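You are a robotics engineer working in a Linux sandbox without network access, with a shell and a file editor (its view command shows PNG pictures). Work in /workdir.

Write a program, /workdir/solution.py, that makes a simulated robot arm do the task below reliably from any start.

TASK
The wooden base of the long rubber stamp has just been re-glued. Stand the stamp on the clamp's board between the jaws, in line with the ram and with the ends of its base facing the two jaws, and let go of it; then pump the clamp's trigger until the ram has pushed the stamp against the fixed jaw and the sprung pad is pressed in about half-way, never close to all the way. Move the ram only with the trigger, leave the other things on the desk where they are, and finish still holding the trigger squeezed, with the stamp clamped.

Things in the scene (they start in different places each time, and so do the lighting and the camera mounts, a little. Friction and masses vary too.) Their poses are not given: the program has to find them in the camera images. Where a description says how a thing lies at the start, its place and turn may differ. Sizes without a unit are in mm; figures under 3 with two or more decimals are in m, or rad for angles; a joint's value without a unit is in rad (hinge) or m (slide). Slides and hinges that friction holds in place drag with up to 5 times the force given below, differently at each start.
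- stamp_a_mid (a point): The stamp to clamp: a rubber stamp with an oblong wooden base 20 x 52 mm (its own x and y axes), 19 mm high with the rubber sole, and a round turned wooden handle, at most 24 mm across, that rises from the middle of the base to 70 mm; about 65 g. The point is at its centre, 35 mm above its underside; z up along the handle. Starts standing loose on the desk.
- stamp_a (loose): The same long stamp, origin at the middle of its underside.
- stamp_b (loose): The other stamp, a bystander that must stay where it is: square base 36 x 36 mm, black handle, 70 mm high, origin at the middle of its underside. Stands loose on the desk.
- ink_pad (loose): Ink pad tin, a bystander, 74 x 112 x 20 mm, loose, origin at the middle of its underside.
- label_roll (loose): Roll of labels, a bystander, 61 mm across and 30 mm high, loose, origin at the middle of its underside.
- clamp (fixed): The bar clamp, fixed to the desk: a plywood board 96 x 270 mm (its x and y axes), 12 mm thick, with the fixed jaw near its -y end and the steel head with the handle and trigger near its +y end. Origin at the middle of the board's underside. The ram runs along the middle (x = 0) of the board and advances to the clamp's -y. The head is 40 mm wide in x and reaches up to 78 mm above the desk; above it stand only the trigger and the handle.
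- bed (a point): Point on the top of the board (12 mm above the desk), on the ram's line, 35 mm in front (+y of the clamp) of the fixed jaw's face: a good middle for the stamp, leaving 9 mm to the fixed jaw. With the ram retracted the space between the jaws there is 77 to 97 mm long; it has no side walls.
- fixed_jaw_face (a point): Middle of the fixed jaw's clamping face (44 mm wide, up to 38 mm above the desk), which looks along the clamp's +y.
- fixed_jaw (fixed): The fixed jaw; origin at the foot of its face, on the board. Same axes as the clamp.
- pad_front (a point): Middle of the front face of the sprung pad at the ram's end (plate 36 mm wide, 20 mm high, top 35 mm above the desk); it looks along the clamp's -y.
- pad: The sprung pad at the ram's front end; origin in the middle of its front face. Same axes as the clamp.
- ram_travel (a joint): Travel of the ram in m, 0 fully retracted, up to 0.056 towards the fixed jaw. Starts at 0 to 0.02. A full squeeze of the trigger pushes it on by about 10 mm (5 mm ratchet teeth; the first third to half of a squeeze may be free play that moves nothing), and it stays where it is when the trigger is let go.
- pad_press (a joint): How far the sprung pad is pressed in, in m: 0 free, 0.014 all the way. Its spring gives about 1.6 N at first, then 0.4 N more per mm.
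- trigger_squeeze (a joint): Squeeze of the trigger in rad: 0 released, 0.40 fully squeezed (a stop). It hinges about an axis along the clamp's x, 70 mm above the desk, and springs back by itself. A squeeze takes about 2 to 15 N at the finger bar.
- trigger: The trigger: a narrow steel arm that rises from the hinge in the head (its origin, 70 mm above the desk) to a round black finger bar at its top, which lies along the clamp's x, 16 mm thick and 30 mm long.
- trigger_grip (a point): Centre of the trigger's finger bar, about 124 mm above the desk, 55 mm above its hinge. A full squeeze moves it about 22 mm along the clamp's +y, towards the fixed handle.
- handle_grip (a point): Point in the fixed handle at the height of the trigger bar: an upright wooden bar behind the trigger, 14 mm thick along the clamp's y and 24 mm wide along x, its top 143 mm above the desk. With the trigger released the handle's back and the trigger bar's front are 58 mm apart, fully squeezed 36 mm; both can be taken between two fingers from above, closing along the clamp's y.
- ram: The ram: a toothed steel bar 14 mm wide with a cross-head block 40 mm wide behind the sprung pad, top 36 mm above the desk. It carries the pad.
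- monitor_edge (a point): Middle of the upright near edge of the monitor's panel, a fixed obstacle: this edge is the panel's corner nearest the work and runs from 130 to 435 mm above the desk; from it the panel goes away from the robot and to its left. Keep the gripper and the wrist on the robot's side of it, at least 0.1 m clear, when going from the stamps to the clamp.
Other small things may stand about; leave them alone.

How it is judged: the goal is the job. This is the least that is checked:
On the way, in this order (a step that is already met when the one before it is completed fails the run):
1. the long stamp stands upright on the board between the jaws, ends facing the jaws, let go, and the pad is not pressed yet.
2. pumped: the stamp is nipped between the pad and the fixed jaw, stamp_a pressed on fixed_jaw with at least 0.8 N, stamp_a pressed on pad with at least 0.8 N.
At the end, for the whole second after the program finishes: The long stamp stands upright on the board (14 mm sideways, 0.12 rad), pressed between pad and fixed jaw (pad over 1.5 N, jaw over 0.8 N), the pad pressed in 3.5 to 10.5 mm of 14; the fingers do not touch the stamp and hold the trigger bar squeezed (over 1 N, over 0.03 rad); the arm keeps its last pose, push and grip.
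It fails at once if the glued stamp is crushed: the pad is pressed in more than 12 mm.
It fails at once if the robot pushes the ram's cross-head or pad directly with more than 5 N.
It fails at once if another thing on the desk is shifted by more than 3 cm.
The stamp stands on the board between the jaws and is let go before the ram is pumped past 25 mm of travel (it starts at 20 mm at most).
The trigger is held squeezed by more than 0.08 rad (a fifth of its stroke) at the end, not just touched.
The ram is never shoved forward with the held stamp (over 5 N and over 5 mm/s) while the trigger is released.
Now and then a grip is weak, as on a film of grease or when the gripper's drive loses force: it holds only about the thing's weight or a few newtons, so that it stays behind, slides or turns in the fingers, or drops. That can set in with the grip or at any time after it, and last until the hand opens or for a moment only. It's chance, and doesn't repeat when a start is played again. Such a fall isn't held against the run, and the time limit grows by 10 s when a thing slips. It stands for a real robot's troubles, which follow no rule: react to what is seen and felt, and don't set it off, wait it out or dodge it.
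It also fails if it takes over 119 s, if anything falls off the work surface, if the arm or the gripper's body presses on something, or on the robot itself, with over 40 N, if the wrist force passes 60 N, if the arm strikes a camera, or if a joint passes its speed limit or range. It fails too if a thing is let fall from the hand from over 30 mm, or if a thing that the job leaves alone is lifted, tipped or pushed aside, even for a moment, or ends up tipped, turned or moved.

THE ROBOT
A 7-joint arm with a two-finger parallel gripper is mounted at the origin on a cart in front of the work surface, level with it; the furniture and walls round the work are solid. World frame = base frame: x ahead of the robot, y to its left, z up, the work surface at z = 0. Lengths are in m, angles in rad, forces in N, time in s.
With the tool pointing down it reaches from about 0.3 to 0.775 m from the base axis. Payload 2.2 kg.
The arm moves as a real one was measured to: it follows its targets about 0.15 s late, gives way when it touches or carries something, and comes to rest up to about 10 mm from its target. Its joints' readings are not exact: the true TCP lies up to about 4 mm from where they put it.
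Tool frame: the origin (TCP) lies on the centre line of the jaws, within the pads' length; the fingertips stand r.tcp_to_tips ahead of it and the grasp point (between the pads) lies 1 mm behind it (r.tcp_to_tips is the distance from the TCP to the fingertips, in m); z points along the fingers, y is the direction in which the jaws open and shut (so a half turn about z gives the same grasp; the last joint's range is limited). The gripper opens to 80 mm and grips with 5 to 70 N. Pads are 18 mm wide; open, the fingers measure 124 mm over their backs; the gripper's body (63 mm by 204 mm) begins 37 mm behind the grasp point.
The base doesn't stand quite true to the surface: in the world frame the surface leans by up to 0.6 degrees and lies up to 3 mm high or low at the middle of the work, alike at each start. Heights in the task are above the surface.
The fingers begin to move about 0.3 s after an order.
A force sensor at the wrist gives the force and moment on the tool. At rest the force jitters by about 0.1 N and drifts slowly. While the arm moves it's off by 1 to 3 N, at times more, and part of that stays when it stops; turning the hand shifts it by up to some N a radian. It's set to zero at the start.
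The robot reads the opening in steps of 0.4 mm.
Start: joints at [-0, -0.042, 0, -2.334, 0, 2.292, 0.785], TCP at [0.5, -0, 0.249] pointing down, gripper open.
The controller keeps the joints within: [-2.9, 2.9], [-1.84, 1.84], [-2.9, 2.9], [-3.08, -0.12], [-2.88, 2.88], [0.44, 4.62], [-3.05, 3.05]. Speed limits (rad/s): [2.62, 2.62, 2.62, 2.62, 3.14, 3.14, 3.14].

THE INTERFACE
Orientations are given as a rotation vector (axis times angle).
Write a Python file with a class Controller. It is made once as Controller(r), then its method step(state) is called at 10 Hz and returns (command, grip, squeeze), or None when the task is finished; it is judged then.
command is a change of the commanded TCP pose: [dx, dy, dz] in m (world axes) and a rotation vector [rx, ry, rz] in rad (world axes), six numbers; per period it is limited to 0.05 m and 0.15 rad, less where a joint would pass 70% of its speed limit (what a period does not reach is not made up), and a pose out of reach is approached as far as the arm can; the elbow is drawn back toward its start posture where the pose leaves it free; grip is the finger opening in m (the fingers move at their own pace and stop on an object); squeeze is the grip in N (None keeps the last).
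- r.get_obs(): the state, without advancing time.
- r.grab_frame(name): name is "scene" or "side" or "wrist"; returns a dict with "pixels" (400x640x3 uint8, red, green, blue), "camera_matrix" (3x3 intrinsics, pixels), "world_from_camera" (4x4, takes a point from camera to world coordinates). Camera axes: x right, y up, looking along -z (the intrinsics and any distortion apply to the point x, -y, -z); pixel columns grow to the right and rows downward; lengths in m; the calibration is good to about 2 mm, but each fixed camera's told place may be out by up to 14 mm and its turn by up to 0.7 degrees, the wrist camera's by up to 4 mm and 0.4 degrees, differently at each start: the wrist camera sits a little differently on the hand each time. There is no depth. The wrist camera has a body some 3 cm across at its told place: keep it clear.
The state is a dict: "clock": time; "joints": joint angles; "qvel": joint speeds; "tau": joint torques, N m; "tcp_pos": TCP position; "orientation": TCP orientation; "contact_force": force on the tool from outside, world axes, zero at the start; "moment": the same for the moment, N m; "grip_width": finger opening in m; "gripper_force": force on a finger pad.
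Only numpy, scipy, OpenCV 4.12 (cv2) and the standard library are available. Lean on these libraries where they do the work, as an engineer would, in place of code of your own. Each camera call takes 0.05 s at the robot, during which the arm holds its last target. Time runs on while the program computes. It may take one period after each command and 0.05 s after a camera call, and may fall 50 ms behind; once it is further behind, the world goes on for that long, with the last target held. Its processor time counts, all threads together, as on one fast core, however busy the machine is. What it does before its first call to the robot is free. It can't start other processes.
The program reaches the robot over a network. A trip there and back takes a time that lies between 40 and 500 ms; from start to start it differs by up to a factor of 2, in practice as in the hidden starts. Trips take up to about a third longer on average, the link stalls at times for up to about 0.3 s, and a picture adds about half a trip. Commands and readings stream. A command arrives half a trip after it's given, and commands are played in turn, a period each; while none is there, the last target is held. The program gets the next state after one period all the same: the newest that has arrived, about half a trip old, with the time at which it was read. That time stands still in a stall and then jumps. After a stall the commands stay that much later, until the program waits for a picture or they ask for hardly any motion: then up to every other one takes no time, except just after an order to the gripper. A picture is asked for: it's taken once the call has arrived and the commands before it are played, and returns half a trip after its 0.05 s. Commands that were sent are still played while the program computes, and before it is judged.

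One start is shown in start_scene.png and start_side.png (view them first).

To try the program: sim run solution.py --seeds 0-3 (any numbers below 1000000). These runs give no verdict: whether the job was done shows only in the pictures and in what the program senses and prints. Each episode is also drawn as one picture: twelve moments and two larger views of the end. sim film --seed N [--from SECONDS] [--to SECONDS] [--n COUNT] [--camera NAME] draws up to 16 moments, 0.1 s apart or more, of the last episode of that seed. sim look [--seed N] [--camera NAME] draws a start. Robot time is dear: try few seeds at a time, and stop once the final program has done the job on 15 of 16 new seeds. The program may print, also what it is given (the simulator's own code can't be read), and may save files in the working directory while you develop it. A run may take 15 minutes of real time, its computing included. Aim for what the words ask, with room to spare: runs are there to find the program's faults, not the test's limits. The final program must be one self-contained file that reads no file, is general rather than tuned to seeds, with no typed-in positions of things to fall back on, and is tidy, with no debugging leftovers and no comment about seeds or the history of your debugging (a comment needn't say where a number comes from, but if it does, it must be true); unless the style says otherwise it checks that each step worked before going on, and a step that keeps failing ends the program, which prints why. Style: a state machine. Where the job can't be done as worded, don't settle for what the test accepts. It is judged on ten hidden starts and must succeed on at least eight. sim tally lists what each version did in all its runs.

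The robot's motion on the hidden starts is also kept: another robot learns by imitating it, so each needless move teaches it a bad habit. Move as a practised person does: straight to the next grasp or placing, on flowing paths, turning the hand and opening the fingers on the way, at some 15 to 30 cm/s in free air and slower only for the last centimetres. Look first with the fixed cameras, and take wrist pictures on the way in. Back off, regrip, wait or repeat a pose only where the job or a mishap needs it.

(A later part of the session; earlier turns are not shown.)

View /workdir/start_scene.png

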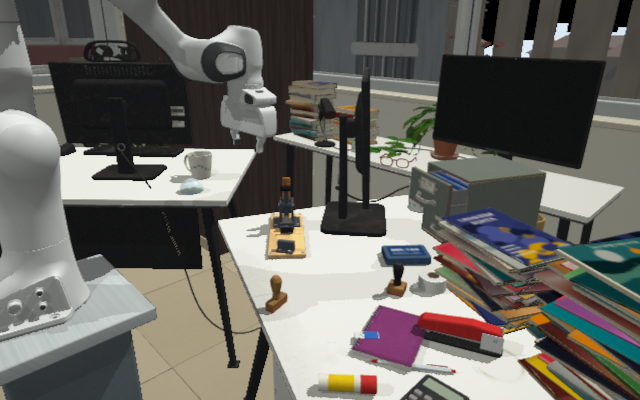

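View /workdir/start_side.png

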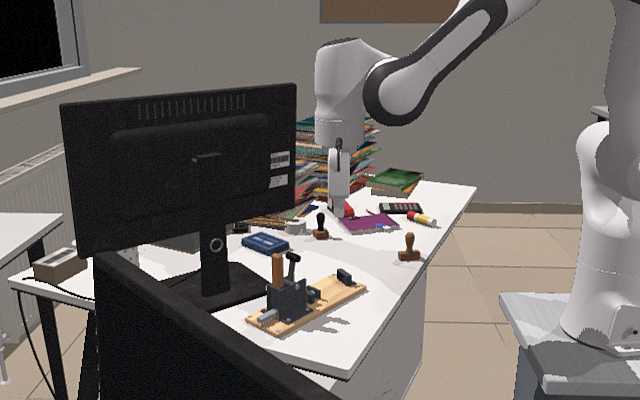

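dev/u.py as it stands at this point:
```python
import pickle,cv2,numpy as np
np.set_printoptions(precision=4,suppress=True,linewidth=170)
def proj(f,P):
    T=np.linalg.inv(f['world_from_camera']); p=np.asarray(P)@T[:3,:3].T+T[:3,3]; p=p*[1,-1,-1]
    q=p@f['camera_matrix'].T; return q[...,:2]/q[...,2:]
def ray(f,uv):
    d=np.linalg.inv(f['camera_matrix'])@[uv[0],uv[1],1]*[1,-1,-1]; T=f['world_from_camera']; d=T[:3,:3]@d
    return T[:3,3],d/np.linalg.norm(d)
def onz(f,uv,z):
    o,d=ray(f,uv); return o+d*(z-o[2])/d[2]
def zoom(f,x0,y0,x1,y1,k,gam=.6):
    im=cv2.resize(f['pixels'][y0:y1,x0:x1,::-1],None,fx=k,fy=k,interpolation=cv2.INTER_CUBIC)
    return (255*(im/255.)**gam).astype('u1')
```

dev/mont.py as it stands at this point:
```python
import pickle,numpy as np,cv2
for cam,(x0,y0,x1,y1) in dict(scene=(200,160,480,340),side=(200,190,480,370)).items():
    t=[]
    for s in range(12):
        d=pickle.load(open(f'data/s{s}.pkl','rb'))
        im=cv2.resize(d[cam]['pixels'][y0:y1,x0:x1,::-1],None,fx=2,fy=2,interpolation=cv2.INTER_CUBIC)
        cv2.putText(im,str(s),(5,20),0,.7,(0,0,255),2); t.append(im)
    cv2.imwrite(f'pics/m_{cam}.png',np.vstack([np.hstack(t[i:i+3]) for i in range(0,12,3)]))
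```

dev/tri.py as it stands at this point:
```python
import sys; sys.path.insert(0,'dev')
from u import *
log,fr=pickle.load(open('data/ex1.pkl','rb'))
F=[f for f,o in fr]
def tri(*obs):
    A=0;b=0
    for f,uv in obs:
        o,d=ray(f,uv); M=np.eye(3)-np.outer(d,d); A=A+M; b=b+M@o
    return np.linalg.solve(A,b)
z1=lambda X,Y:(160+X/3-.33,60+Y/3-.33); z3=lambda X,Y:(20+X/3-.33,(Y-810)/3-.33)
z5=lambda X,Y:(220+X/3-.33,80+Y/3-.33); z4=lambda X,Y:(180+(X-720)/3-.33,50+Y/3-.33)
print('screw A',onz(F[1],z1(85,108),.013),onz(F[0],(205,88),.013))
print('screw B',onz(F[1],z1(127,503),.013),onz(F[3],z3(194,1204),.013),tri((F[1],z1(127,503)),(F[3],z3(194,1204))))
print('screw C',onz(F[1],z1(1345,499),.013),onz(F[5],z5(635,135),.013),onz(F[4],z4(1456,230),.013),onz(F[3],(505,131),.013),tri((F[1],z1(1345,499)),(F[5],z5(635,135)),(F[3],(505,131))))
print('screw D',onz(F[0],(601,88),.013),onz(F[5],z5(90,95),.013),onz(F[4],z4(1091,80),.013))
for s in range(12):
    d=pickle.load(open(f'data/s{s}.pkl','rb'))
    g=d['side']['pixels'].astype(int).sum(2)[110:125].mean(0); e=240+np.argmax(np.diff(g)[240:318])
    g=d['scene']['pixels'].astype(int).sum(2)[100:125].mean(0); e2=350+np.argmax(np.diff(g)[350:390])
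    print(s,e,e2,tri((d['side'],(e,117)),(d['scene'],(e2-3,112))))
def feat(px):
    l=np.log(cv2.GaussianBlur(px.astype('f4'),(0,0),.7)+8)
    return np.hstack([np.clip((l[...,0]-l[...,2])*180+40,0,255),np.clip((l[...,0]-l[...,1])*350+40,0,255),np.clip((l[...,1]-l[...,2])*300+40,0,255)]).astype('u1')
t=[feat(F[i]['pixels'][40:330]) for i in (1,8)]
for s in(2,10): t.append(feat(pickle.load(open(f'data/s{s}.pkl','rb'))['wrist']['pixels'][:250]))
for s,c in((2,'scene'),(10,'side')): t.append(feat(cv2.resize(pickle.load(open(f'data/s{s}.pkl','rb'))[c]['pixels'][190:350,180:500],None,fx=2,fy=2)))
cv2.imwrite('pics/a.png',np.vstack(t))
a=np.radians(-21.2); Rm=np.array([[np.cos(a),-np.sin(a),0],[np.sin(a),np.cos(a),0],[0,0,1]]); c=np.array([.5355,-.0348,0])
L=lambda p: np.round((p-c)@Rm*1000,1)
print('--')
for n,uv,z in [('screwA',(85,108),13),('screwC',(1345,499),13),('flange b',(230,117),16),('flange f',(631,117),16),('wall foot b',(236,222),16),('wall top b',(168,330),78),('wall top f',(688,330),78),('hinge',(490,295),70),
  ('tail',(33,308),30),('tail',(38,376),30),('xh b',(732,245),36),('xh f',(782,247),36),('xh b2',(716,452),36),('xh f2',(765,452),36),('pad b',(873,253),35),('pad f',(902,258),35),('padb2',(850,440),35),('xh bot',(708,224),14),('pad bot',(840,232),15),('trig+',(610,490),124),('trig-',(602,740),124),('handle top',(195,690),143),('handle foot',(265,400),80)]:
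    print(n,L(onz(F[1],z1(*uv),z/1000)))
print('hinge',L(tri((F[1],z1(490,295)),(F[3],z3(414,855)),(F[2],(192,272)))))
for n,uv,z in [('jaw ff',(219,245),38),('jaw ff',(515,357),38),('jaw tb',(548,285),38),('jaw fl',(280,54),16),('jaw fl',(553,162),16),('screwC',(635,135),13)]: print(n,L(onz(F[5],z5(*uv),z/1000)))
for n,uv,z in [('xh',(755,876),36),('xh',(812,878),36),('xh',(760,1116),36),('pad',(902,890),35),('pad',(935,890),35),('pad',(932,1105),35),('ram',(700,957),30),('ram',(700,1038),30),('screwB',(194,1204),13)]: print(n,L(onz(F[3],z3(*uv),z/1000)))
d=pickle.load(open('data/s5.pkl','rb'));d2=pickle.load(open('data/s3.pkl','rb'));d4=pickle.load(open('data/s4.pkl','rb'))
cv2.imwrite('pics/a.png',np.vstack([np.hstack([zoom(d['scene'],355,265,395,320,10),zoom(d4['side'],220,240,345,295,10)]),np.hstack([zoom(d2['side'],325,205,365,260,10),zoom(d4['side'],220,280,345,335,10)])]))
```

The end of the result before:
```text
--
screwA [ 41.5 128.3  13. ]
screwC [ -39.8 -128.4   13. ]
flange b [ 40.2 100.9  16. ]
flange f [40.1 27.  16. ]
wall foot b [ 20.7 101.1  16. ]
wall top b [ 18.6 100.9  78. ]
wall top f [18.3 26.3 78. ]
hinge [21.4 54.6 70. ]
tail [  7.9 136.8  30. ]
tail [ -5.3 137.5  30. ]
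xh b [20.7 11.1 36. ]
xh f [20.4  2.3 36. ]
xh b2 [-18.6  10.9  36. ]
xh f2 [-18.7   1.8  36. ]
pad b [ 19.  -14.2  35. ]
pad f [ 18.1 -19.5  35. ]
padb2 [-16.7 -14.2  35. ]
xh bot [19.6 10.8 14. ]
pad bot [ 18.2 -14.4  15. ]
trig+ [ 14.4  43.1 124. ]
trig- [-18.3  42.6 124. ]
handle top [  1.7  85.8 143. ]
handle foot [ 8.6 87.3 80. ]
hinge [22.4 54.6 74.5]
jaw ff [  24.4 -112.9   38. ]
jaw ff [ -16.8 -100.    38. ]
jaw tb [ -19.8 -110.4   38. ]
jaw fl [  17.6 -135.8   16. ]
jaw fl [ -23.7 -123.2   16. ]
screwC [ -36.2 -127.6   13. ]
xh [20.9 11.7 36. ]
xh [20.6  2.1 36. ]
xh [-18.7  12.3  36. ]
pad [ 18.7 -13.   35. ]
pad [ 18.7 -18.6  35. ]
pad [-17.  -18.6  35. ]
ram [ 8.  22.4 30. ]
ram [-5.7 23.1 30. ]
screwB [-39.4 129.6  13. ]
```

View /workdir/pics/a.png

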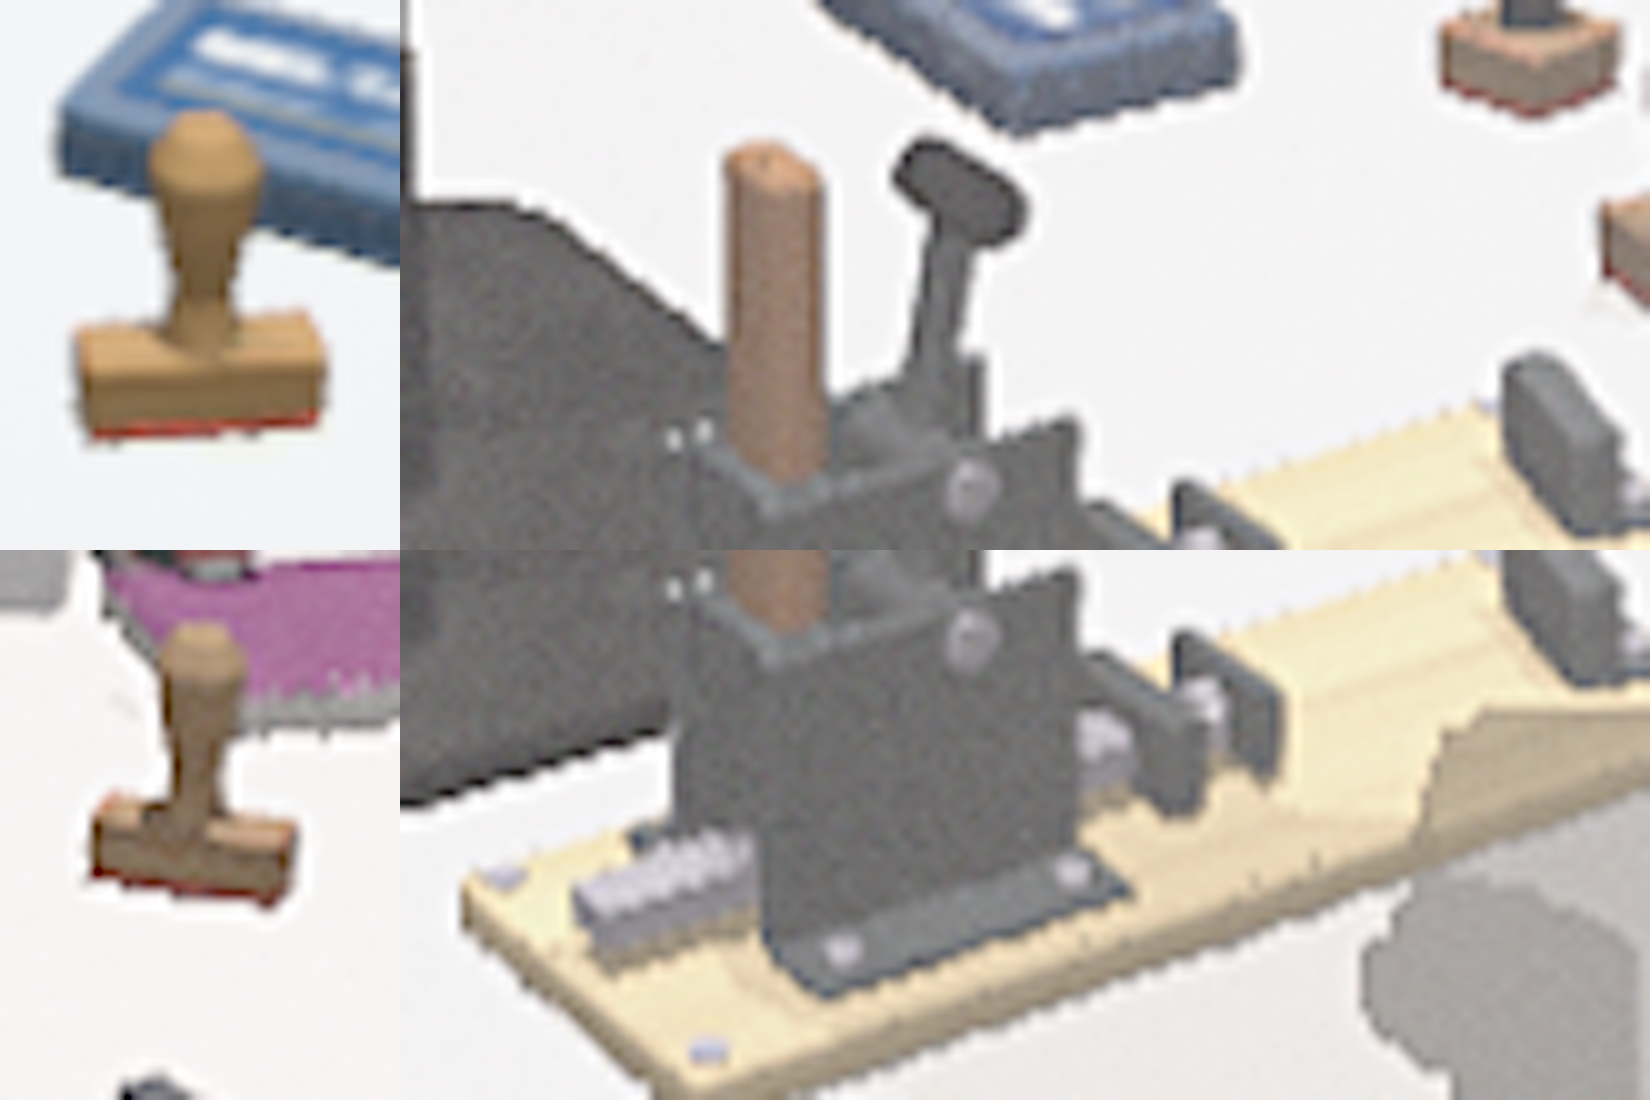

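```bash
cd /workdir; cat > dev/vision.py <<'E'
import cv2
import numpy as np
from scipy.ndimage import maximum_filter
from scipy.optimize import least_squares
from scipy.spatial.transform import Rotation

MM = 1e-3

# ---------------------------------------------------------------- shape models
# A model is a list of convex parts, each (material, vertices). A material's look is
# (log R/G, log G/B) relative to the white desk, which shadows hardly change.
DESK, BOARD, STEEL, WOOD, GRIP, BLACK, HIDDEN = range(7)
LOOK = np.float32([[0, 0], [.17, .42], [-.05, -.05], [.36, .42], [.50, .60], [0, 0], [0, 0]])


def box(x, y, z):
    """Corners of a box given by three ranges in mm."""
    return MM * np.array([[a, b, c] for a in x for b in y for c in z], float)


def turned(*profile):
    """Points on a solid of revolution about z, from (height, radius) pairs in mm."""
    a = np.linspace(0, 2 * np.pi, 16, endpoint=False)
    return MM * np.vstack([np.c_[r * np.cos(a), r * np.sin(a), np.full_like(a, z)] for z, r in profile])


def yaw_matrix(yaw):
    c, s = np.cos(yaw), np.sin(yaw)
    return np.array([[c, -s, 0], [s, c, 0], [0, 0, 1]])


def moved(parts, position, rotation=np.eye(3)):
    return [(m, v @ rotation.T + position) for m, v in parts]


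BOARD_TOP = 12 * MM
PAD_STANDOFF = 21.5 * MM       # from the cross-head's front to the free pad's front
CLAMP_FRAME = [(BOARD, box((-48, 48), (-135, 135), (0, 12))),
               (STEEL, box((-39.5, 39.5), (26, 100), (12, 15.5))),
               (STEEL, box((-20, 20), (26, 100), (12, 77))),
               (GRIP, np.vstack([box((-12, 12), (82, 90), (77, 141)), box((-9, 9), (79, 93), (77, 141))]))]
TRIGGER_BAR = [(BLACK, turned((-15, 8), (15, 8))[:, [2, 0, 1]])]
RAM = [(STEEL, box((-20, 20), (0, 10), (14, 35.5))), (STEEL, box((-7, 7), (-15, 134), (18, 30)))]
PAD = [(STEEL, box((-18, 18), (0, 6), (15, 34.5)))]
JAW = [(STEEL, box((-22, 22), (-12, 0), (12, 37.5))), (STEEL, box((-22, 22), (-26, -12), (12, 15.5)))]
HANDLE = [turned((19, 8.5), (23, 8), (27, 6.5)),
          turned((27, 6.5), (52, 11.3), (58, 12), (63, 10.7), (67.5, 7.5), (70, 2.5))]
LONG_STAMP = [(WOOD, box((-10, 10), (-26, 26), (1, 18.5)))] + [(WOOD, v) for v in HANDLE]
OTHER_STAMP = [(WOOD, box((-18, 18), (-18, 18), (1, 18.5)))] + [(BLACK, v) for v in HANDLE]


def clamp_model(p):
    """p: x, y, z, yaw of the clamp; then, in its frame, the jaw's x, y and yaw, the y of the
    cross-head's front, the pad's press and the trigger's squeeze."""
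    jaw_x, jaw_y, jaw_yaw, ram_y, press, squeeze = p[4:10]
    lean = squeeze - 0.2
    parts = (CLAMP_FRAME + moved(JAW, [jaw_x, jaw_y, 0], yaw_matrix(jaw_yaw)) + moved(RAM, [0, ram_y, 0])
             + moved(PAD, [0, ram_y - PAD_STANDOFF + press, 0])
             + moved(TRIGGER_BAR, MM * np.array([0, 54 + 55 * np.sin(lean), 70 + 55 * np.cos(lean)])))
    return moved(parts, p[:3], yaw_matrix(p[3]))


def stamp_model(p, shape=LONG_STAMP):
    """p: x, y, z of the underside's middle, yaw, and a rotation vector (x, y) for the lean."""
    return moved(shape, p[:3], yaw_matrix(p[3]) @ Rotation.from_rotvec([p[4], p[5], 0]).as_matrix())


# ---------------------------------------------------------------- vision
class View:
    """One picture with its calibration."""

    def __init__(self, frame):
        self.K = np.array(frame["camera_matrix"], float)
        self.axes = frame["world_from_camera"][:3, :3] * [1, -1, -1]
        self.eye = frame["world_from_camera"][:3, 3].copy()
        self.shift = np.zeros(2)           # correction of the told calibration, pixels
        log = cv2.log(cv2.GaussianBlur(np.float32(frame["pixels"]), (0, 0), 0.7) + 8)
        self.colour = cv2.transform(log, np.float32([[1, -1, 0], [0, 1, -1]]))
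        self.light = log[..., 1].copy()
        self.size = self.light.shape

    def project(self, points):
        q = (points - self.eye) @ self.axes @ self.K.T
        return q[..., :2] / np.maximum(q[..., 2:], 0.01) + self.shift

    def on_level(self, pixel, z):
        ray = self.axes @ np.linalg.solve(self.K, np.r_[pixel - self.shift, 1])
        return self.eye + ray * (z - self.eye[2]) / ray[2]

    def render(self, parts):
        """Picture of the parts' materials, nearer parts over farther ones."""
        labels = np.zeros(self.size, np.uint8)
        for m, v in sorted(parts, key=lambda part: (part[0] != BOARD, -np.linalg.norm(part[1].mean(0) - self.eye))):
            cv2.fillConvexPoly(labels, cv2.convexHull(np.int32(self.project(v) * 16)), m, cv2.LINE_8, 4)
        return labels


def sample(image, pixels):
    return cv2.remap(image, np.float32(pixels), None, cv2.INTER_LINEAR, borderMode=cv2.BORDER_REPLICATE)


def match(view, parts, reach, others=(), scale=1):
    """Slide the parts' picture by up to `reach` pixels: the best correlation and its shift."""
    uv = view.project(np.vstack([v for _, v in parts]))
    margin = 4 * scale
    lo = np.maximum(uv.min(0) - margin, 0).astype(int)
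    hi = np.minimum(uv.max(0) + margin, view.size[::-1]).astype(int)
    if (hi - lo).min() < 3 * margin:
        return 0.0, np.zeros(2)
    template = LOOK[view.render([*parts, *others])[lo[1]:hi[1]:scale, lo[0]:hi[0]:scale]]
    steps = reach // scale
    u, v = (lo[i] + scale * np.arange(-steps, template.shape[1 - i] + steps) for i in (0, 1))
    window = view.colour[np.ix_(v.clip(0, view.size[0] - 1), u.clip(0, view.size[1] - 1))]
    _, score, _, at = cv2.minMaxLoc(cv2.matchTemplate(window.clip(-.2, .8), template, cv2.TM_CCOEFF_NORMED))
    return score, scale * (np.array(at, float) - steps)


def find_edges(view, parts, others, reach):
    """Search across the parts' visible outlines for the colour step that belongs there.

    Returns, per outline point, the two vertices it lies between and how far along, its normal,
    the pixel at which the step was found, and whether one was found at all."""
    labels = view.render([*parts, *others])
    uv = view.project(np.vstack([v for _, v in parts]))
    ends, first = [], 0
    for m, v in parts:
        hull = first + cv2.convexHull(np.float32(uv[first:first + len(v)]), returnPoints=False).ravel()
        ends.append(np.c_[hull, np.roll(hull, -1), np.full(len(hull), m)])
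        first += len(v)
    ends = np.vstack(ends)
    count = np.ceil(np.linalg.norm(uv[ends[:, 1]] - uv[ends[:, 0]], axis=1) / 4).astype(int).clip(0, 60)
    a, b, inner = np.repeat(ends, count, axis=0).T
    t = np.concatenate([(np.arange(n) + .5) / n for n in count if n] + [[]])[:, None]
    at, along = uv[a] * (1 - t) + uv[b] * t, uv[b] - uv[a]
    normal = along[:, ::-1] * [1, -1] / np.linalg.norm(along, axis=1, keepdims=True)

    def label(offset):
        u, v = np.rint(at + offset * normal).astype(int).T
        return labels[v.clip(0, view.size[0] - 1), u.clip(0, view.size[1] - 1)]

    outer = label(2)
    step = LOOK[outer] - LOOK[inner]
    size = np.linalg.norm(step, axis=1)
    seen = ((label(-1) == inner) & (outer != HIDDEN) & (label(3.5) == outer) & (size > .15)
            & (at > 4).all(1) & (at < np.array(view.size[::-1]) - 5).all(1))
    a, b, t, at, normal, step, size = (x[seen] for x in (a, b, t, at, normal, step, size))
    if not len(a):
        return a, b, t, normal, at, np.zeros(0, bool)
    offsets = np.arange(-reach - 2, reach + 3.)
    profile = np.einsum("nlc,nc->nl", sample(view.colour, at[:, None] + offsets[:, None] * normal[:, None]),
                        step / size[:, None] ** 2)
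    rise = profile[:, 2:] - profile[:, :-2]
    k = 1 + (rise[:, 1:-1] * np.exp(-.5 * (offsets[2:-2] / reach) ** 2)).argmax(1)
    left, peak, right = (rise[np.arange(len(k)), k + i] for i in (-1, 0, 1))
    offset = offsets[k + 1] + (.5 * (right - left) / np.maximum(2 * peak - left - right, 1e-3)).clip(-1, 1)
    return a, b, t, normal, at + offset[:, None] * normal, peak > .17


def fit(model, guess, spread, views, slack, reaches, others=()):
    """Fit a model's parameters to the outlines in several views.

    `spread` is the doubt in each guessed parameter (0 fixes it) and `slack` the doubt in each
    view's calibration, in pixels. Returns the parameters and, per view, the share of the
    outline that was found in its place; the views' calibration is corrected."""
    guess, spread = np.array(guess, float), np.array(spread, float)
    free = np.flatnonzero(spread)
    told = [view.shift.copy() for view in views]

    def unpack(x):
        p = guess.copy()
        p[free] += x[:len(free)] * spread[free]
        for i, view in enumerate(views):
            view.shift = told[i] + slack[i] * x[len(free) + 2 * i:][:2]
        return p

    def misses(x):
        vertices = np.vstack([v for _, v in model(unpack(x))])
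        result = []
        for view, (a, b, t, normal, at, found) in zip(views, edges):
            uv = view.project(vertices)
            result.append(((uv[a] * (1 - t) + uv[b] * t - at) * normal).sum(1)[found])
        return result

    def residuals(x, scale):
        miss = np.concatenate(misses(x))
        return np.r_[.5 * np.sign(miss) * scale * np.sqrt(np.log1p((miss / scale) ** 2)), x]

    x = np.zeros(len(free) + 2 * len(views))
    for reach in reaches:
        parts = model(unpack(x))
        edges = [find_edges(view, parts, others, reach) for view in views]
        x = least_squares(residuals, x, args=(max(reach / 4, .8),), method="lm", ftol=1e-2, xtol=1e-2).x
    shares = [np.sum(abs(miss) < 1.5) / max(len(e[0]), 20) for miss, e in zip(misses(x), edges)]
    return unpack(x), shares


GRID_STEP = 4 * MM
GRID = np.dstack(np.meshgrid(np.arange(.25, .78, GRID_STEP), np.arange(-.62, .40, GRID_STEP), [0.]))


def on_grid(view, image, offset):
    """What the picture shows at `offset` from every point of the desk within reach."""
    return sample(image, view.project(GRID + offset))


def peaks(score, count):
    """The highest local maxima of a map over the desk, as (score, place)."""
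    at = np.argwhere(score == maximum_filter(score, 9))
    best = at[np.argsort(-score[at[:, 0], at[:, 1]])[:count]]
    return [(score[i, j], GRID[i, j]) for i, j in best]


def find_clamp(fixed, wrist):
    """The clamp's parameters from the fixed views, sharpened by whatever the wrist sees of it."""
    yellow = sum(on_grid(v, v.colour[..., 1].clip(0, .55) - 2 * (v.colour[..., 0] - .3).clip(0, .3),
                         [0, 0, BOARD_TOP]) for v in fixed)
    around = np.dstack(np.meshgrid(*2 * [np.arange(-45, 46) * GRID_STEP], [0.]))
    options = []
    for yaw in np.arange(0, np.pi, np.pi / 24):
        x, y, _ = np.moveaxis(abs(around @ yaw_matrix(yaw)), 2, 0)
        outside = np.maximum(x - 48 * MM, y - 135 * MM)
        board, rim = outside < 0, (outside > 0) & (outside < 30 * MM)
        response = cv2.filter2D(yellow, -1, np.float32(board / board.sum() - rim / rim.sum()))
        at = np.unravel_index(response.argmax(), response.shape)
        options.append((response[at], GRID[at], yaw))
    options.sort(key=lambda option: -option[0])
    guesses = [np.r_[place, yaw + flip, 0, -.107, 0, 0, 0, 0] for _, place, yaw in options[:4] for flip in (0, -np.pi)]
    matches = [[match(v, clamp_model(p), 16) for v in fixed] for p in guesses]
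    best = np.argmax([sum(score for score, _ in m) for m in matches])
    p = guesses[best]
    for view, (_, shift) in zip(fixed, matches[best]):
        view.shift += shift
    p, shares = fit(clamp_model, p, [.002, .002, 0, .1, 0, 0, .2, .008, 0, 0], fixed, [3, 3], (5, 3))
    # Share the disagreement between the views' calibrations evenly.
    centre = p[:3].copy()
    pixels = [view.project(centre) for view in fixed]
    for view in fixed:
        view.shift[:] = 0
    p[:2] = least_squares(lambda xy: np.concatenate(
        [v.project(np.r_[xy, 0]) - uv for v, uv in zip(fixed, pixels)]), p[:2]).x
    score, shift = match(wrist, clamp_model(p), 36, scale=3)
    if score > .6:
        p[:3] += wrist.on_level(wrist.project(p[:3]) + shift, 0) - p[:3]
    for view, uv in zip(fixed, pixels):
        view.shift += uv - view.project(p[:3])
    if score > .6:
        p, shares = fit(clamp_model, p, [.01, .01, .002, .05, .003, .003, .2, .008, 0, 0],
                        [*fixed, wrist], [6, 6, 1], (8, 3))
    return p, shares


def woodiness(view):
    """0 to 1 per pixel: how much it has the colour of the stamps' wood."""
    desk = np.median(view.colour[::4, ::4][view.light[::4, ::4] > np.percentile(view.light[::4, ::4], 90)], axis=0)
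    red, yellow = np.moveaxis(view.colour - desk, 2, 0)
    hue = np.arctan2(red, yellow)
    return np.float32(((np.hypot(red, yellow) - .08) / .2).clip(0, 1) * ((.45 - abs(hue - .75)) / .2).clip(0, 1))


def find_standing(views, shape, others):
    """A standing stamp's parameters and how well it matches, from views from the side."""
    score = 0
    for view in views:
        covered = view.render(others) > BOARD
        wood = woodiness(view)
        dark = np.float32(((np.percentile(view.light[::4, ::4], 90) - view.light - .3) / .6).clip(0, 1)) * (1 - wood)
        handle = wood if shape[-1][0] == WOOD else dark
        wood, handle = (np.where(covered, np.float32(.3), image) for image in (wood, handle))
        side = 22 * MM * view.axes[:, 0]
        stem = sum(on_grid(view, handle, [0, 0, z]) for z in (.036, .048, .06)) / 3
        flanks = sum(on_grid(view, handle, s * side + [0, 0, .055]) for s in (-1, 1)) + on_grid(view, handle, [0, 0, .09])
        base = sum(on_grid(view, wood, s * .4 * side + [0, 0, .008]) for s in (-1, 1)) / 2
        score = score + maximum_filter(stem + .6 * base - .3 * flanks, 3)
    options = []
    for _, place in peaks(score, 3):
        for yaw in np.arange(0, np.pi, np.pi / 8) if shape is LONG_STAMP else (0, np.pi / 4):
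            p = np.r_[place, yaw, 0, 0]
            matches = [match(view, stamp_model(p, shape), 5, others) for view in views]
            options.append((np.mean([m[0] for m in matches]) + .3 * _, p, [m[1] for m in matches]))
    quality, p, shifts = max(options, key=lambda option: option[0])
    pixels = [view.project(p[:3]) + shift for view, shift in zip(views, shifts)]
    p[:2] = least_squares(lambda xy: np.concatenate(
        [v.project(np.r_[xy, 0]) - uv for v, uv in zip(views, pixels)]), p[:2]).x
    return p, quality, sorted([round(float(o[0]),2) for o in options if np.linalg.norm(o[1][:2]-p[:2])>.03])[-1:]
E
cat > dev/t1.py <<'E'
import sys,time,glob; sys.path.insert(0,'dev')
from u import *
from vision import *
cv2.setNumThreads(1)
def draw(f,v,parts,crop,k):
    x0,y0,x1,y1=crop
    im=cv2.resize(f['pixels'][y0:y1,x0:x1,::-1],None,fx=k,fy=k,interpolation=cv2.INTER_CUBIC)
    for m,p in parts:
        h=cv2.convexHull(np.int32(((v.project(p)-[x0,y0]+.5)*k-.5)*16)); cv2.polylines(im,[h],True,(0,255,0),1,cv2.LINE_AA,4)
    return im
if __name__=='__main__':
  t=[]
  for s in range(12):
    d=pickle.load(open(f'data/s{s}.pkl','rb')); t0=time.process_time()
    V=[View(d[c]) for c in('scene','side','wrist')]
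    p,sh=find_clamp(V[:2],V[2]); t1=time.process_time()
    C=clamp_model(p)
    b,qb,ob=find_standing(V[:2],OTHER_STAMP,C)
    a,qa,oa=find_standing(V[:2],LONG_STAMP,C+stamp_model(b,OTHER_STAMP))
    print(s,p[:8],np.round(sh,2),[v.shift.round(1) for v in V],'\n   ',a[:4],round(qa,2),oa,b[:2],round(qb,2),ob,round(t1-t0,2),round(time.process_time()-t1,2))
    P=C+stamp_model(a)+stamp_model(b,OTHER_STAMP)
    t.append(np.hstack([draw(d['scene'],V[0],P,(230,175,440,335),1.5),draw(d['side'],V[1],P,(230,195,440,355),1.5),draw(d['wrist'],V[2],P,(140,0,640,400),.6)]))
  cv2.imwrite('pics/a.png',np.vstack([np.hstack(t[i:i+2]) for i in range(0,12,2)]))
E
OPENBLAS_NUM_THREADS=1 python3 dev/t1.py
```

View /workdir/pics/a.png

```text
0 [ 0.247  -0.6448  0.     -3.1626  0.     -0.107  -0.0216  0.    ] [0.08 0.09] [array([ 4.9, -2.4]), array([ 9.1, 12.7]), array([0., 0.])] 
    [ 0.5591 -0.3827  0.      2.7489] 1.12 [0.99] [ 0.4874 -0.2567] 1.07 [] 0.88 0.39
1 [ 0.2123 -0.5658  0.      0.9156  0.     -0.107  -0.0001 -0.0047] [0.17 0.06] [array([-0.3,  0.6]), array([-1.2,  1.3]), array([0., 0.])] 
    [ 0.5215 -0.3782  0.      0.3927] 1.77 [] [ 0.5562 -0.4957] 1.58 [] 0.62 0.39
2 [ 0.6658 -0.519   0.      1.8434  0.     -0.107   0.0146  0.    ] [0.14 0.18] [array([ 0.8, -7.4]), array([ 3.8, -6. ]), array([0., 0.])] 
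    [ 0.4819 -0.3037  0.      2.3562] 1.07 [1.0] [ 0.4463 -0.1267] 1.14 [0.95] 0.56 0.38
3 [ 0.232  -0.5391  0.     -1.0697  0.     -0.107   0.      0.0026] [0.07 0.13] [array([2.9, 1.8]), array([ 1.6, 14.2]), array([0., 0.])] 
    [ 0.5017 -0.1508  0.      2.7489] 1.21 [] [ 0.6389 -0.4128] 1.07 [1.01] 0.54 0.41
4 [ 0.2351 -0.5356  0.     -1.0677  0.     -0.107   0.      0.0002] [0.07 0.08] [array([1.5, 3.2]), array([-1.9, 14.1]), array([0., 0.])] 
    [ 0.4603 -0.242   0.      0.    ] 1.03 [0.81] [ 0.495  -0.3797] 1.03 [0.9] 0.63 0.44
5 [ 0.2149 -0.5499  0.      1.019   0.     -0.107   0.0198 -0.0043] [0.04 0.05] [array([-0.8,  1.4]), array([-2.6,  2.5]), array([0., 0.])] 
    [ 0.5188 -0.4249  0.      0.3927] 1.73 [] [ 0.5836 -0.0324] 1.09 [1.05] 0.54 0.41
6 [ 0.2135 -0.5536  0.      0.989   0.     -0.107   0.0317 -0.0025] [0.   0.05] [array([-0. ,  0.5]), array([-0.7,  1.9]), array([0., 0.])] 
    [ 0.4274 -0.1929  0.      2.3562] 1.47 [1.45] [ 0.5248 -0.3863] 1.55 [] 0.55 0.38
7 [ 0.2336 -0.5398  0.     -1.0808  0.     -0.107   0.     -0.0007] [0.06 0.12] [array([1.4, 3.1]), array([-1.9, 13.4]), array([0., 0.])] 
    [ 0.4338 -0.2592  0.      1.9635] 1.32 [1.09] [ 0.5258 -0.4315] 1.1 [0.97] 0.6 0.55
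8 [ 0.243  -0.6458  0.      1.7139  0.     -0.107   0.0726 -0.0012] [0.11 0.08] [array([ 5.4, -6. ]), array([14.8, -2. ]), array([0., 0.])] 
    [ 0.4634 -0.1208  0.      2.3562] 1.11 [] [ 0.4456 -0.1541] 1.3 [1.13] 0.59 0.37
9 [ 0.2239 -0.5463  0.     -0.9249  0.     -0.107   0.     -0.0012] [0.11 0.11] [array([ 2.1, -4.4]), array([ 7.6, -7.3]), array([0., 0.])] 
    [ 0.502  -0.3926  0.      2.3562] 1.04 [] [ 0.4223 -0.3731] 0.93 [] 0.53 0.38
10 [ 0.2517 -0.6404  0.     -3.1661  0.     -0.107  -0.0053  0.0008] [0.09 0.07] [array([ 5. , -2.8]), array([ 9.5, 11.7]), array([0., 0.])] 
    [ 0.4853 -0.3261  0.      0.7854] 1.06 [0.64] [ 0.4206 -0.2354] 0.93 [] 0.56 0.39
11 [ 0.5606 -0.0947 -0.0022 -0.8876  0.0002 -0.1101 -0.2861 -0.0067] [0.94 0.89 0.84] [array([-3.5,  1.9]), array([-10.9,  -4.7]), array([0.4, 0.1])] 
    [ 0.4277 -0.3434  0.      0.    ] 1.47 [1.2] [ 0.4228 -0.4324] 1.36 [] 0.6 0.39
```

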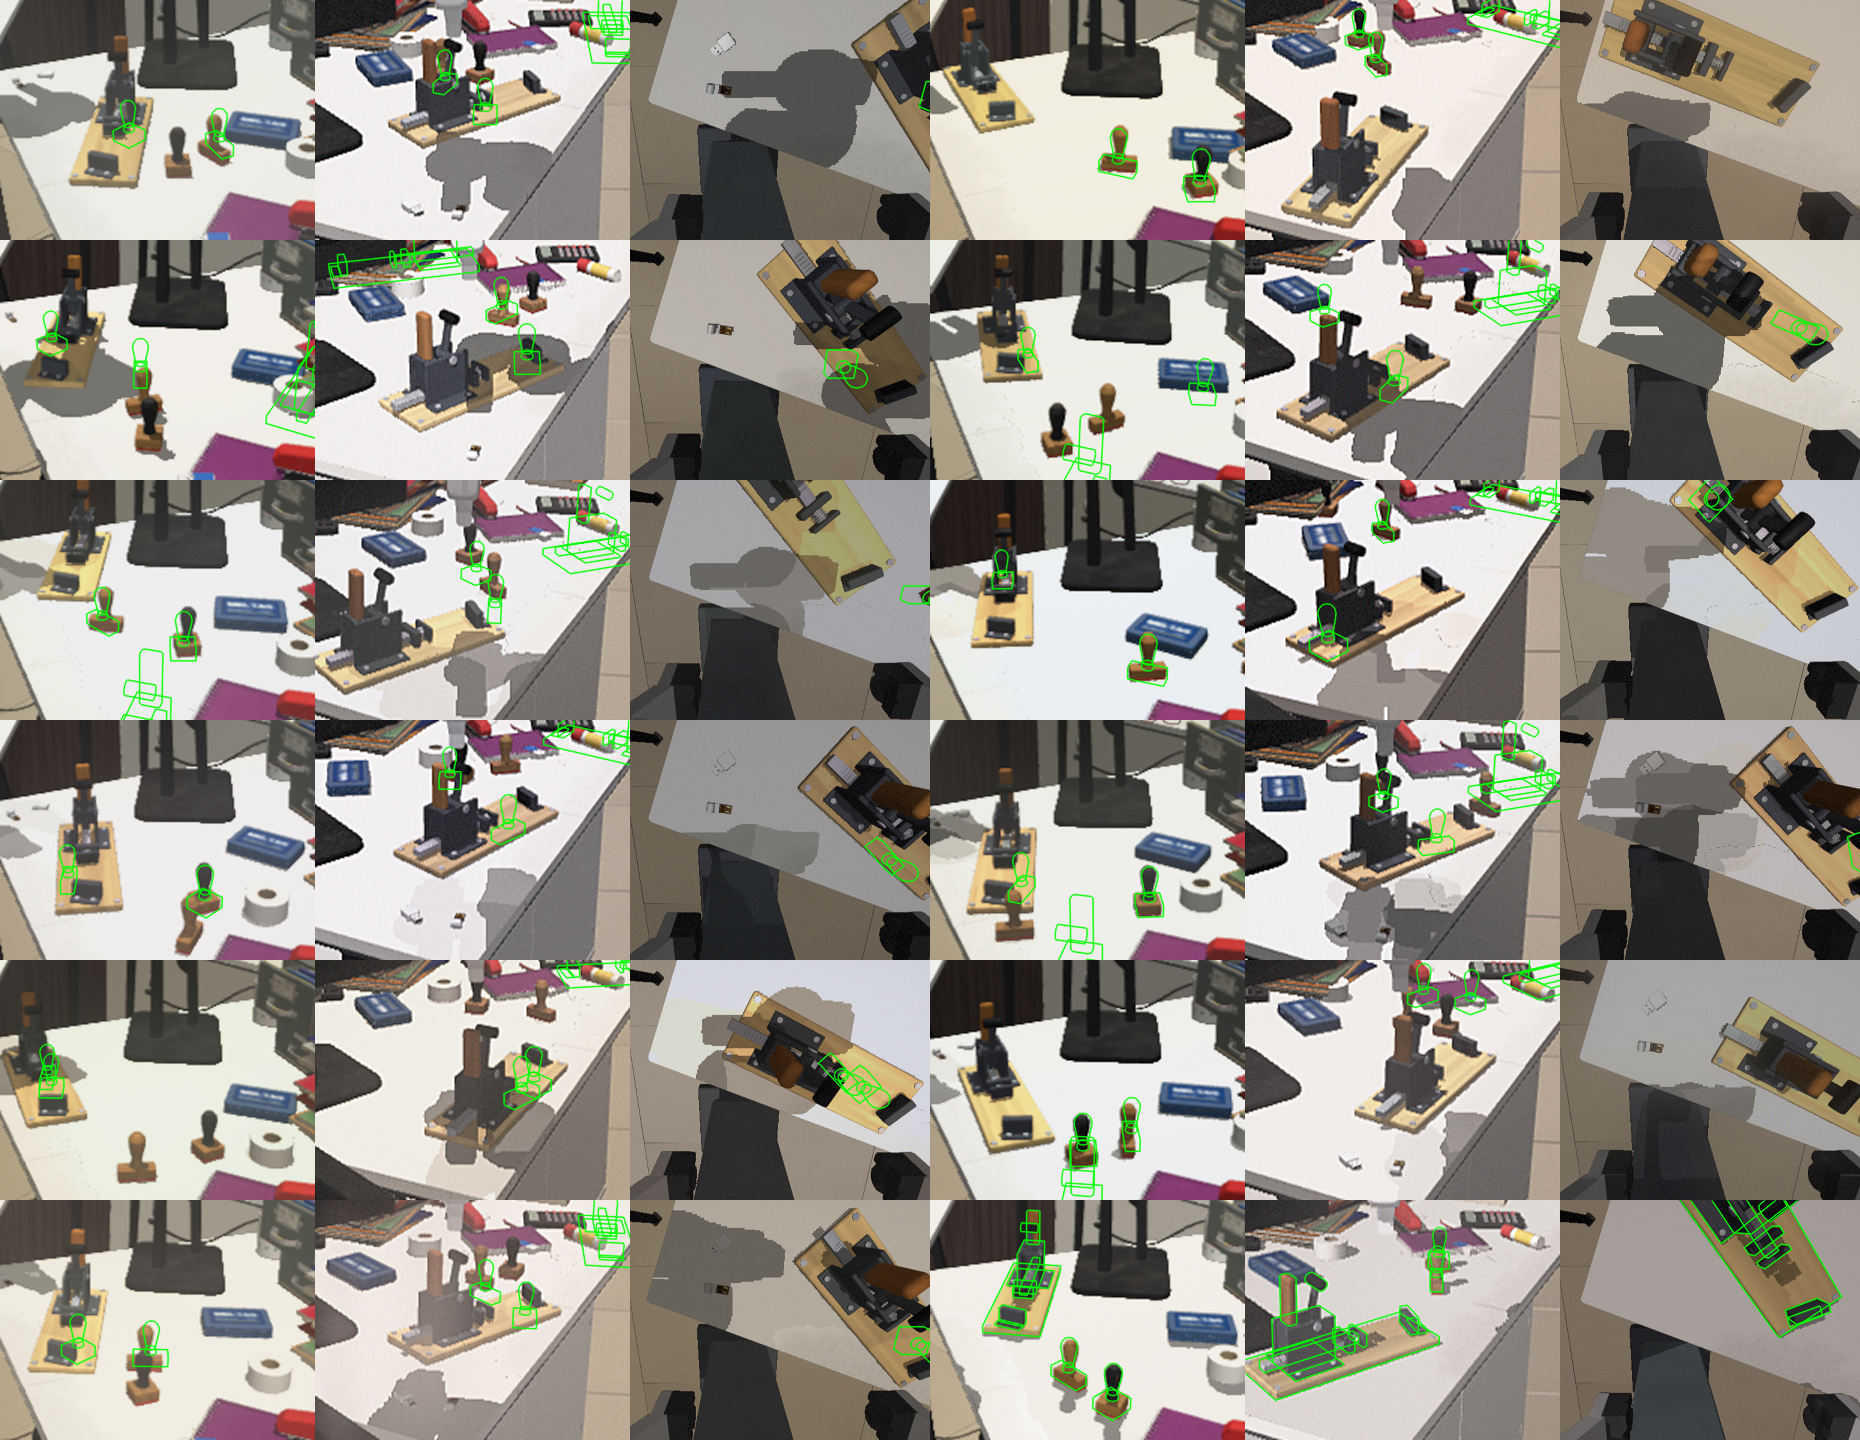

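```bash
cd /workdir; python3 - <<'E'
s=open('dev/vision.py').read()
s=s.replace('''    yellow = sum(on_grid(v, v.colour[..., 1].clip(0, .55) - 2 * (v.colour[..., 0] - .3).clip(0, .3),
                         [0, 0, BOARD_TOP]) for v in fixed)
''','''    yellow = sum(on_grid(view, likeness(view, BOARD), [0, 0, BOARD_TOP]) for view in fixed)
''')
a=s.index('def woodiness'); b=s.index('def find_standing')
s=s[:a]+s[b:]
s=s.replace('def find_clamp','''def likeness(view, material):
    """0 to 1 per pixel: how much it has the material's colour, taking the brightest parts as white."""
    light = view.light[::4, ::4]
    white = np.median(view.colour[::4, ::4][light >= np.percentile(light, 90)], axis=0)
    strength, hue = cv2.cartToPolar(white[1] - view.colour[..., 1], white[0] - view.colour[..., 0])
    off = abs(hue - np.float32(np.pi + np.arctan2(*LOOK[material])))
    return ((strength - .08) / .25).clip(0, 1) * ((.45 - off) / .2).clip(0, 1)


def find_clamp''').replace('woodiness(view)','likeness(view, WOOD)')
open('dev/vision.py','w').write(s)
E
export OPENBLAS_NUM_THREADS=1; python3 dev/t1.py
```

View /workdir/pics/a.png

```text
0 [ 0.4373 -0.2043  0.     -0.3847  0.     -0.107  -0.1073  0.0015] [0.17 0.09] [array([-0.3, -3.5]), array([ 1.1, -2.9]), array([0., 0.])] 
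    [ 0.5579 -0.3858  0.      2.7489] 1.4 [] [ 0.4897 -0.3746] 1.11 [1.02] 0.88 0.66
1 [ 0.5353 -0.0345 -0.0015 -0.3724 -0.0005 -0.1088 -0.3397  0.001 ] [0.94 0.81 0.92] [array([ 2. , -2.2]), array([ 0.6, -2.9]), array([ 0.1, -0.5])] 
    [ 0.5213 -0.3724  0.      0.3927] 1.77 [0.75] [ 0.5585 -0.491 ] 1.5 [1.32] 0.99 0.62
2 [ 0.4961 -0.1303 -0.0022 -0.8519 -0.0003 -0.1107 -0.2815  0.0076] [0.91 0.93 0.87] [array([-4.4, -3.4]), array([-8.3,  6.4]), array([ 0.1, -0.4])] 
    [ 0.446  -0.3614  0.      0.7854] 1.53 [] [ 0.3933 -0.4256] 1.26 [0.66] 1.04 0.62
3 [ 0.5309 -0.0772 -0.001  -0.5788 -0.0005 -0.1101 -0.2818 -0.0023] [0.95 0.87 0.91] [array([-2.8,  0.2]), array([ 0.1, -5.4]), array([ 0.3, -0.6])] 
    [ 0.4744 -0.3813  0.      1.5708] 1.63 [] [ 0.3848 -0.3724] 1.48 [0.69] 1.04 0.63
4 [ 0.5762 -0.0694 -0.0035 -0.8574  0.0002 -0.1091 -0.2847 -0.005 ] [0.95 0.78 0.82] [array([-4.7, -1.9]), array([-0.8,  1.2]), array([ 0.3, -0.3])] 
    [ 0.4647 -0.2653  0.      0.3927] 1.6 [] [ 0.5101 -0.394 ] 1.48 [1.05] 0.97 0.62
5 [ 0.5259 -0.1148 -0.0027 -0.7476  0.0001 -0.1101 -0.3078  0.0122] [0.89 0.77 0.86] [array([-2.6, -0.9]), array([ 1.2, -0.9]), array([ 0.1, -0.5])] 
    [ 0.5251 -0.4238  0.      0.7854] 1.73 [] [ 0.6423 -0.5346] 0.97 [] 0.93 0.59
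6 [ 0.4753 -0.1966 -0.0016 -0.6905 -0.0002 -0.1073 -0.2549  0.0008] [0.89 0.83 0.78] [array([-4.3, -6.9]), array([1.5, 0.4]), array([-0.4,  0.3])] 
    [ 0.4336 -0.4481  0.      1.9635] 1.48 [] [ 0.5229 -0.4012] 1.63 [] 0.89 0.39
7 [ 0.4704 -0.1946 -0.0023 -0.7691 -0.0013 -0.109  -0.1961 -0.0021] [0.81 0.86 0.8 ] [array([-2.6, -0.8]), array([-2.6, -0.2]), array([-0.2,  0.2])] 
    [ 0.4237 -0.1927  0.      2.3562] 1.4 [] [ 0.527 -0.439] 1.53 [0.94] 0.6 0.43
8 [ 0.4696 -0.0959 -0.0022 -0.4648 -0.0002 -0.1065 -0.1641  0.0115] [0.94 0.73 0.51] [array([ 4.5, -1.2]), array([  3.7, -10.9]), array([-0.1, -0.2])] 
    [ 0.3986 -0.3971  0.      0.7854] 1.45 [1.29] [ 0.5137 -0.4284] 1.31 [] 0.71 0.42
9 [ 0.4692 -0.1458  0.     -0.4701  0.     -0.107  -0.124   0.0109] [0.87 0.8 ] [array([1.4, 2. ]), array([0.2, 2.9]), array([0., 0.])] 
    [ 0.5082 -0.3801  0.      2.3562] 1.37 [0.66] [ 0.4415 -0.3503] 1.37 [] 0.7 0.52
10 [ 0.4391 -0.1569  0.     -0.4242  0.     -0.107  -0.1177  0.0005] [0.22 0.16] [array([-3.9, -6.2]), array([-0.5, -9.4]), array([0., 0.])] 
    [ 0.4728 -0.3461  0.      0.7854] 0.91 [] [ 0.4228 -0.3996] 0.9 [0.79] 0.72 0.49
11 [ 0.5606 -0.0947 -0.0022 -0.8876  0.0002 -0.1101 -0.2861 -0.0067] [0.94 0.89 0.84] [array([-3.5,  1.9]), array([-10.9,  -4.7]), array([0.4, 0.1])] 
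    [ 0.428  -0.3442  0.      0.    ] 1.43 [1.2] [ 0.4235 -0.4313] 1.35 [] 0.59 0.42
```

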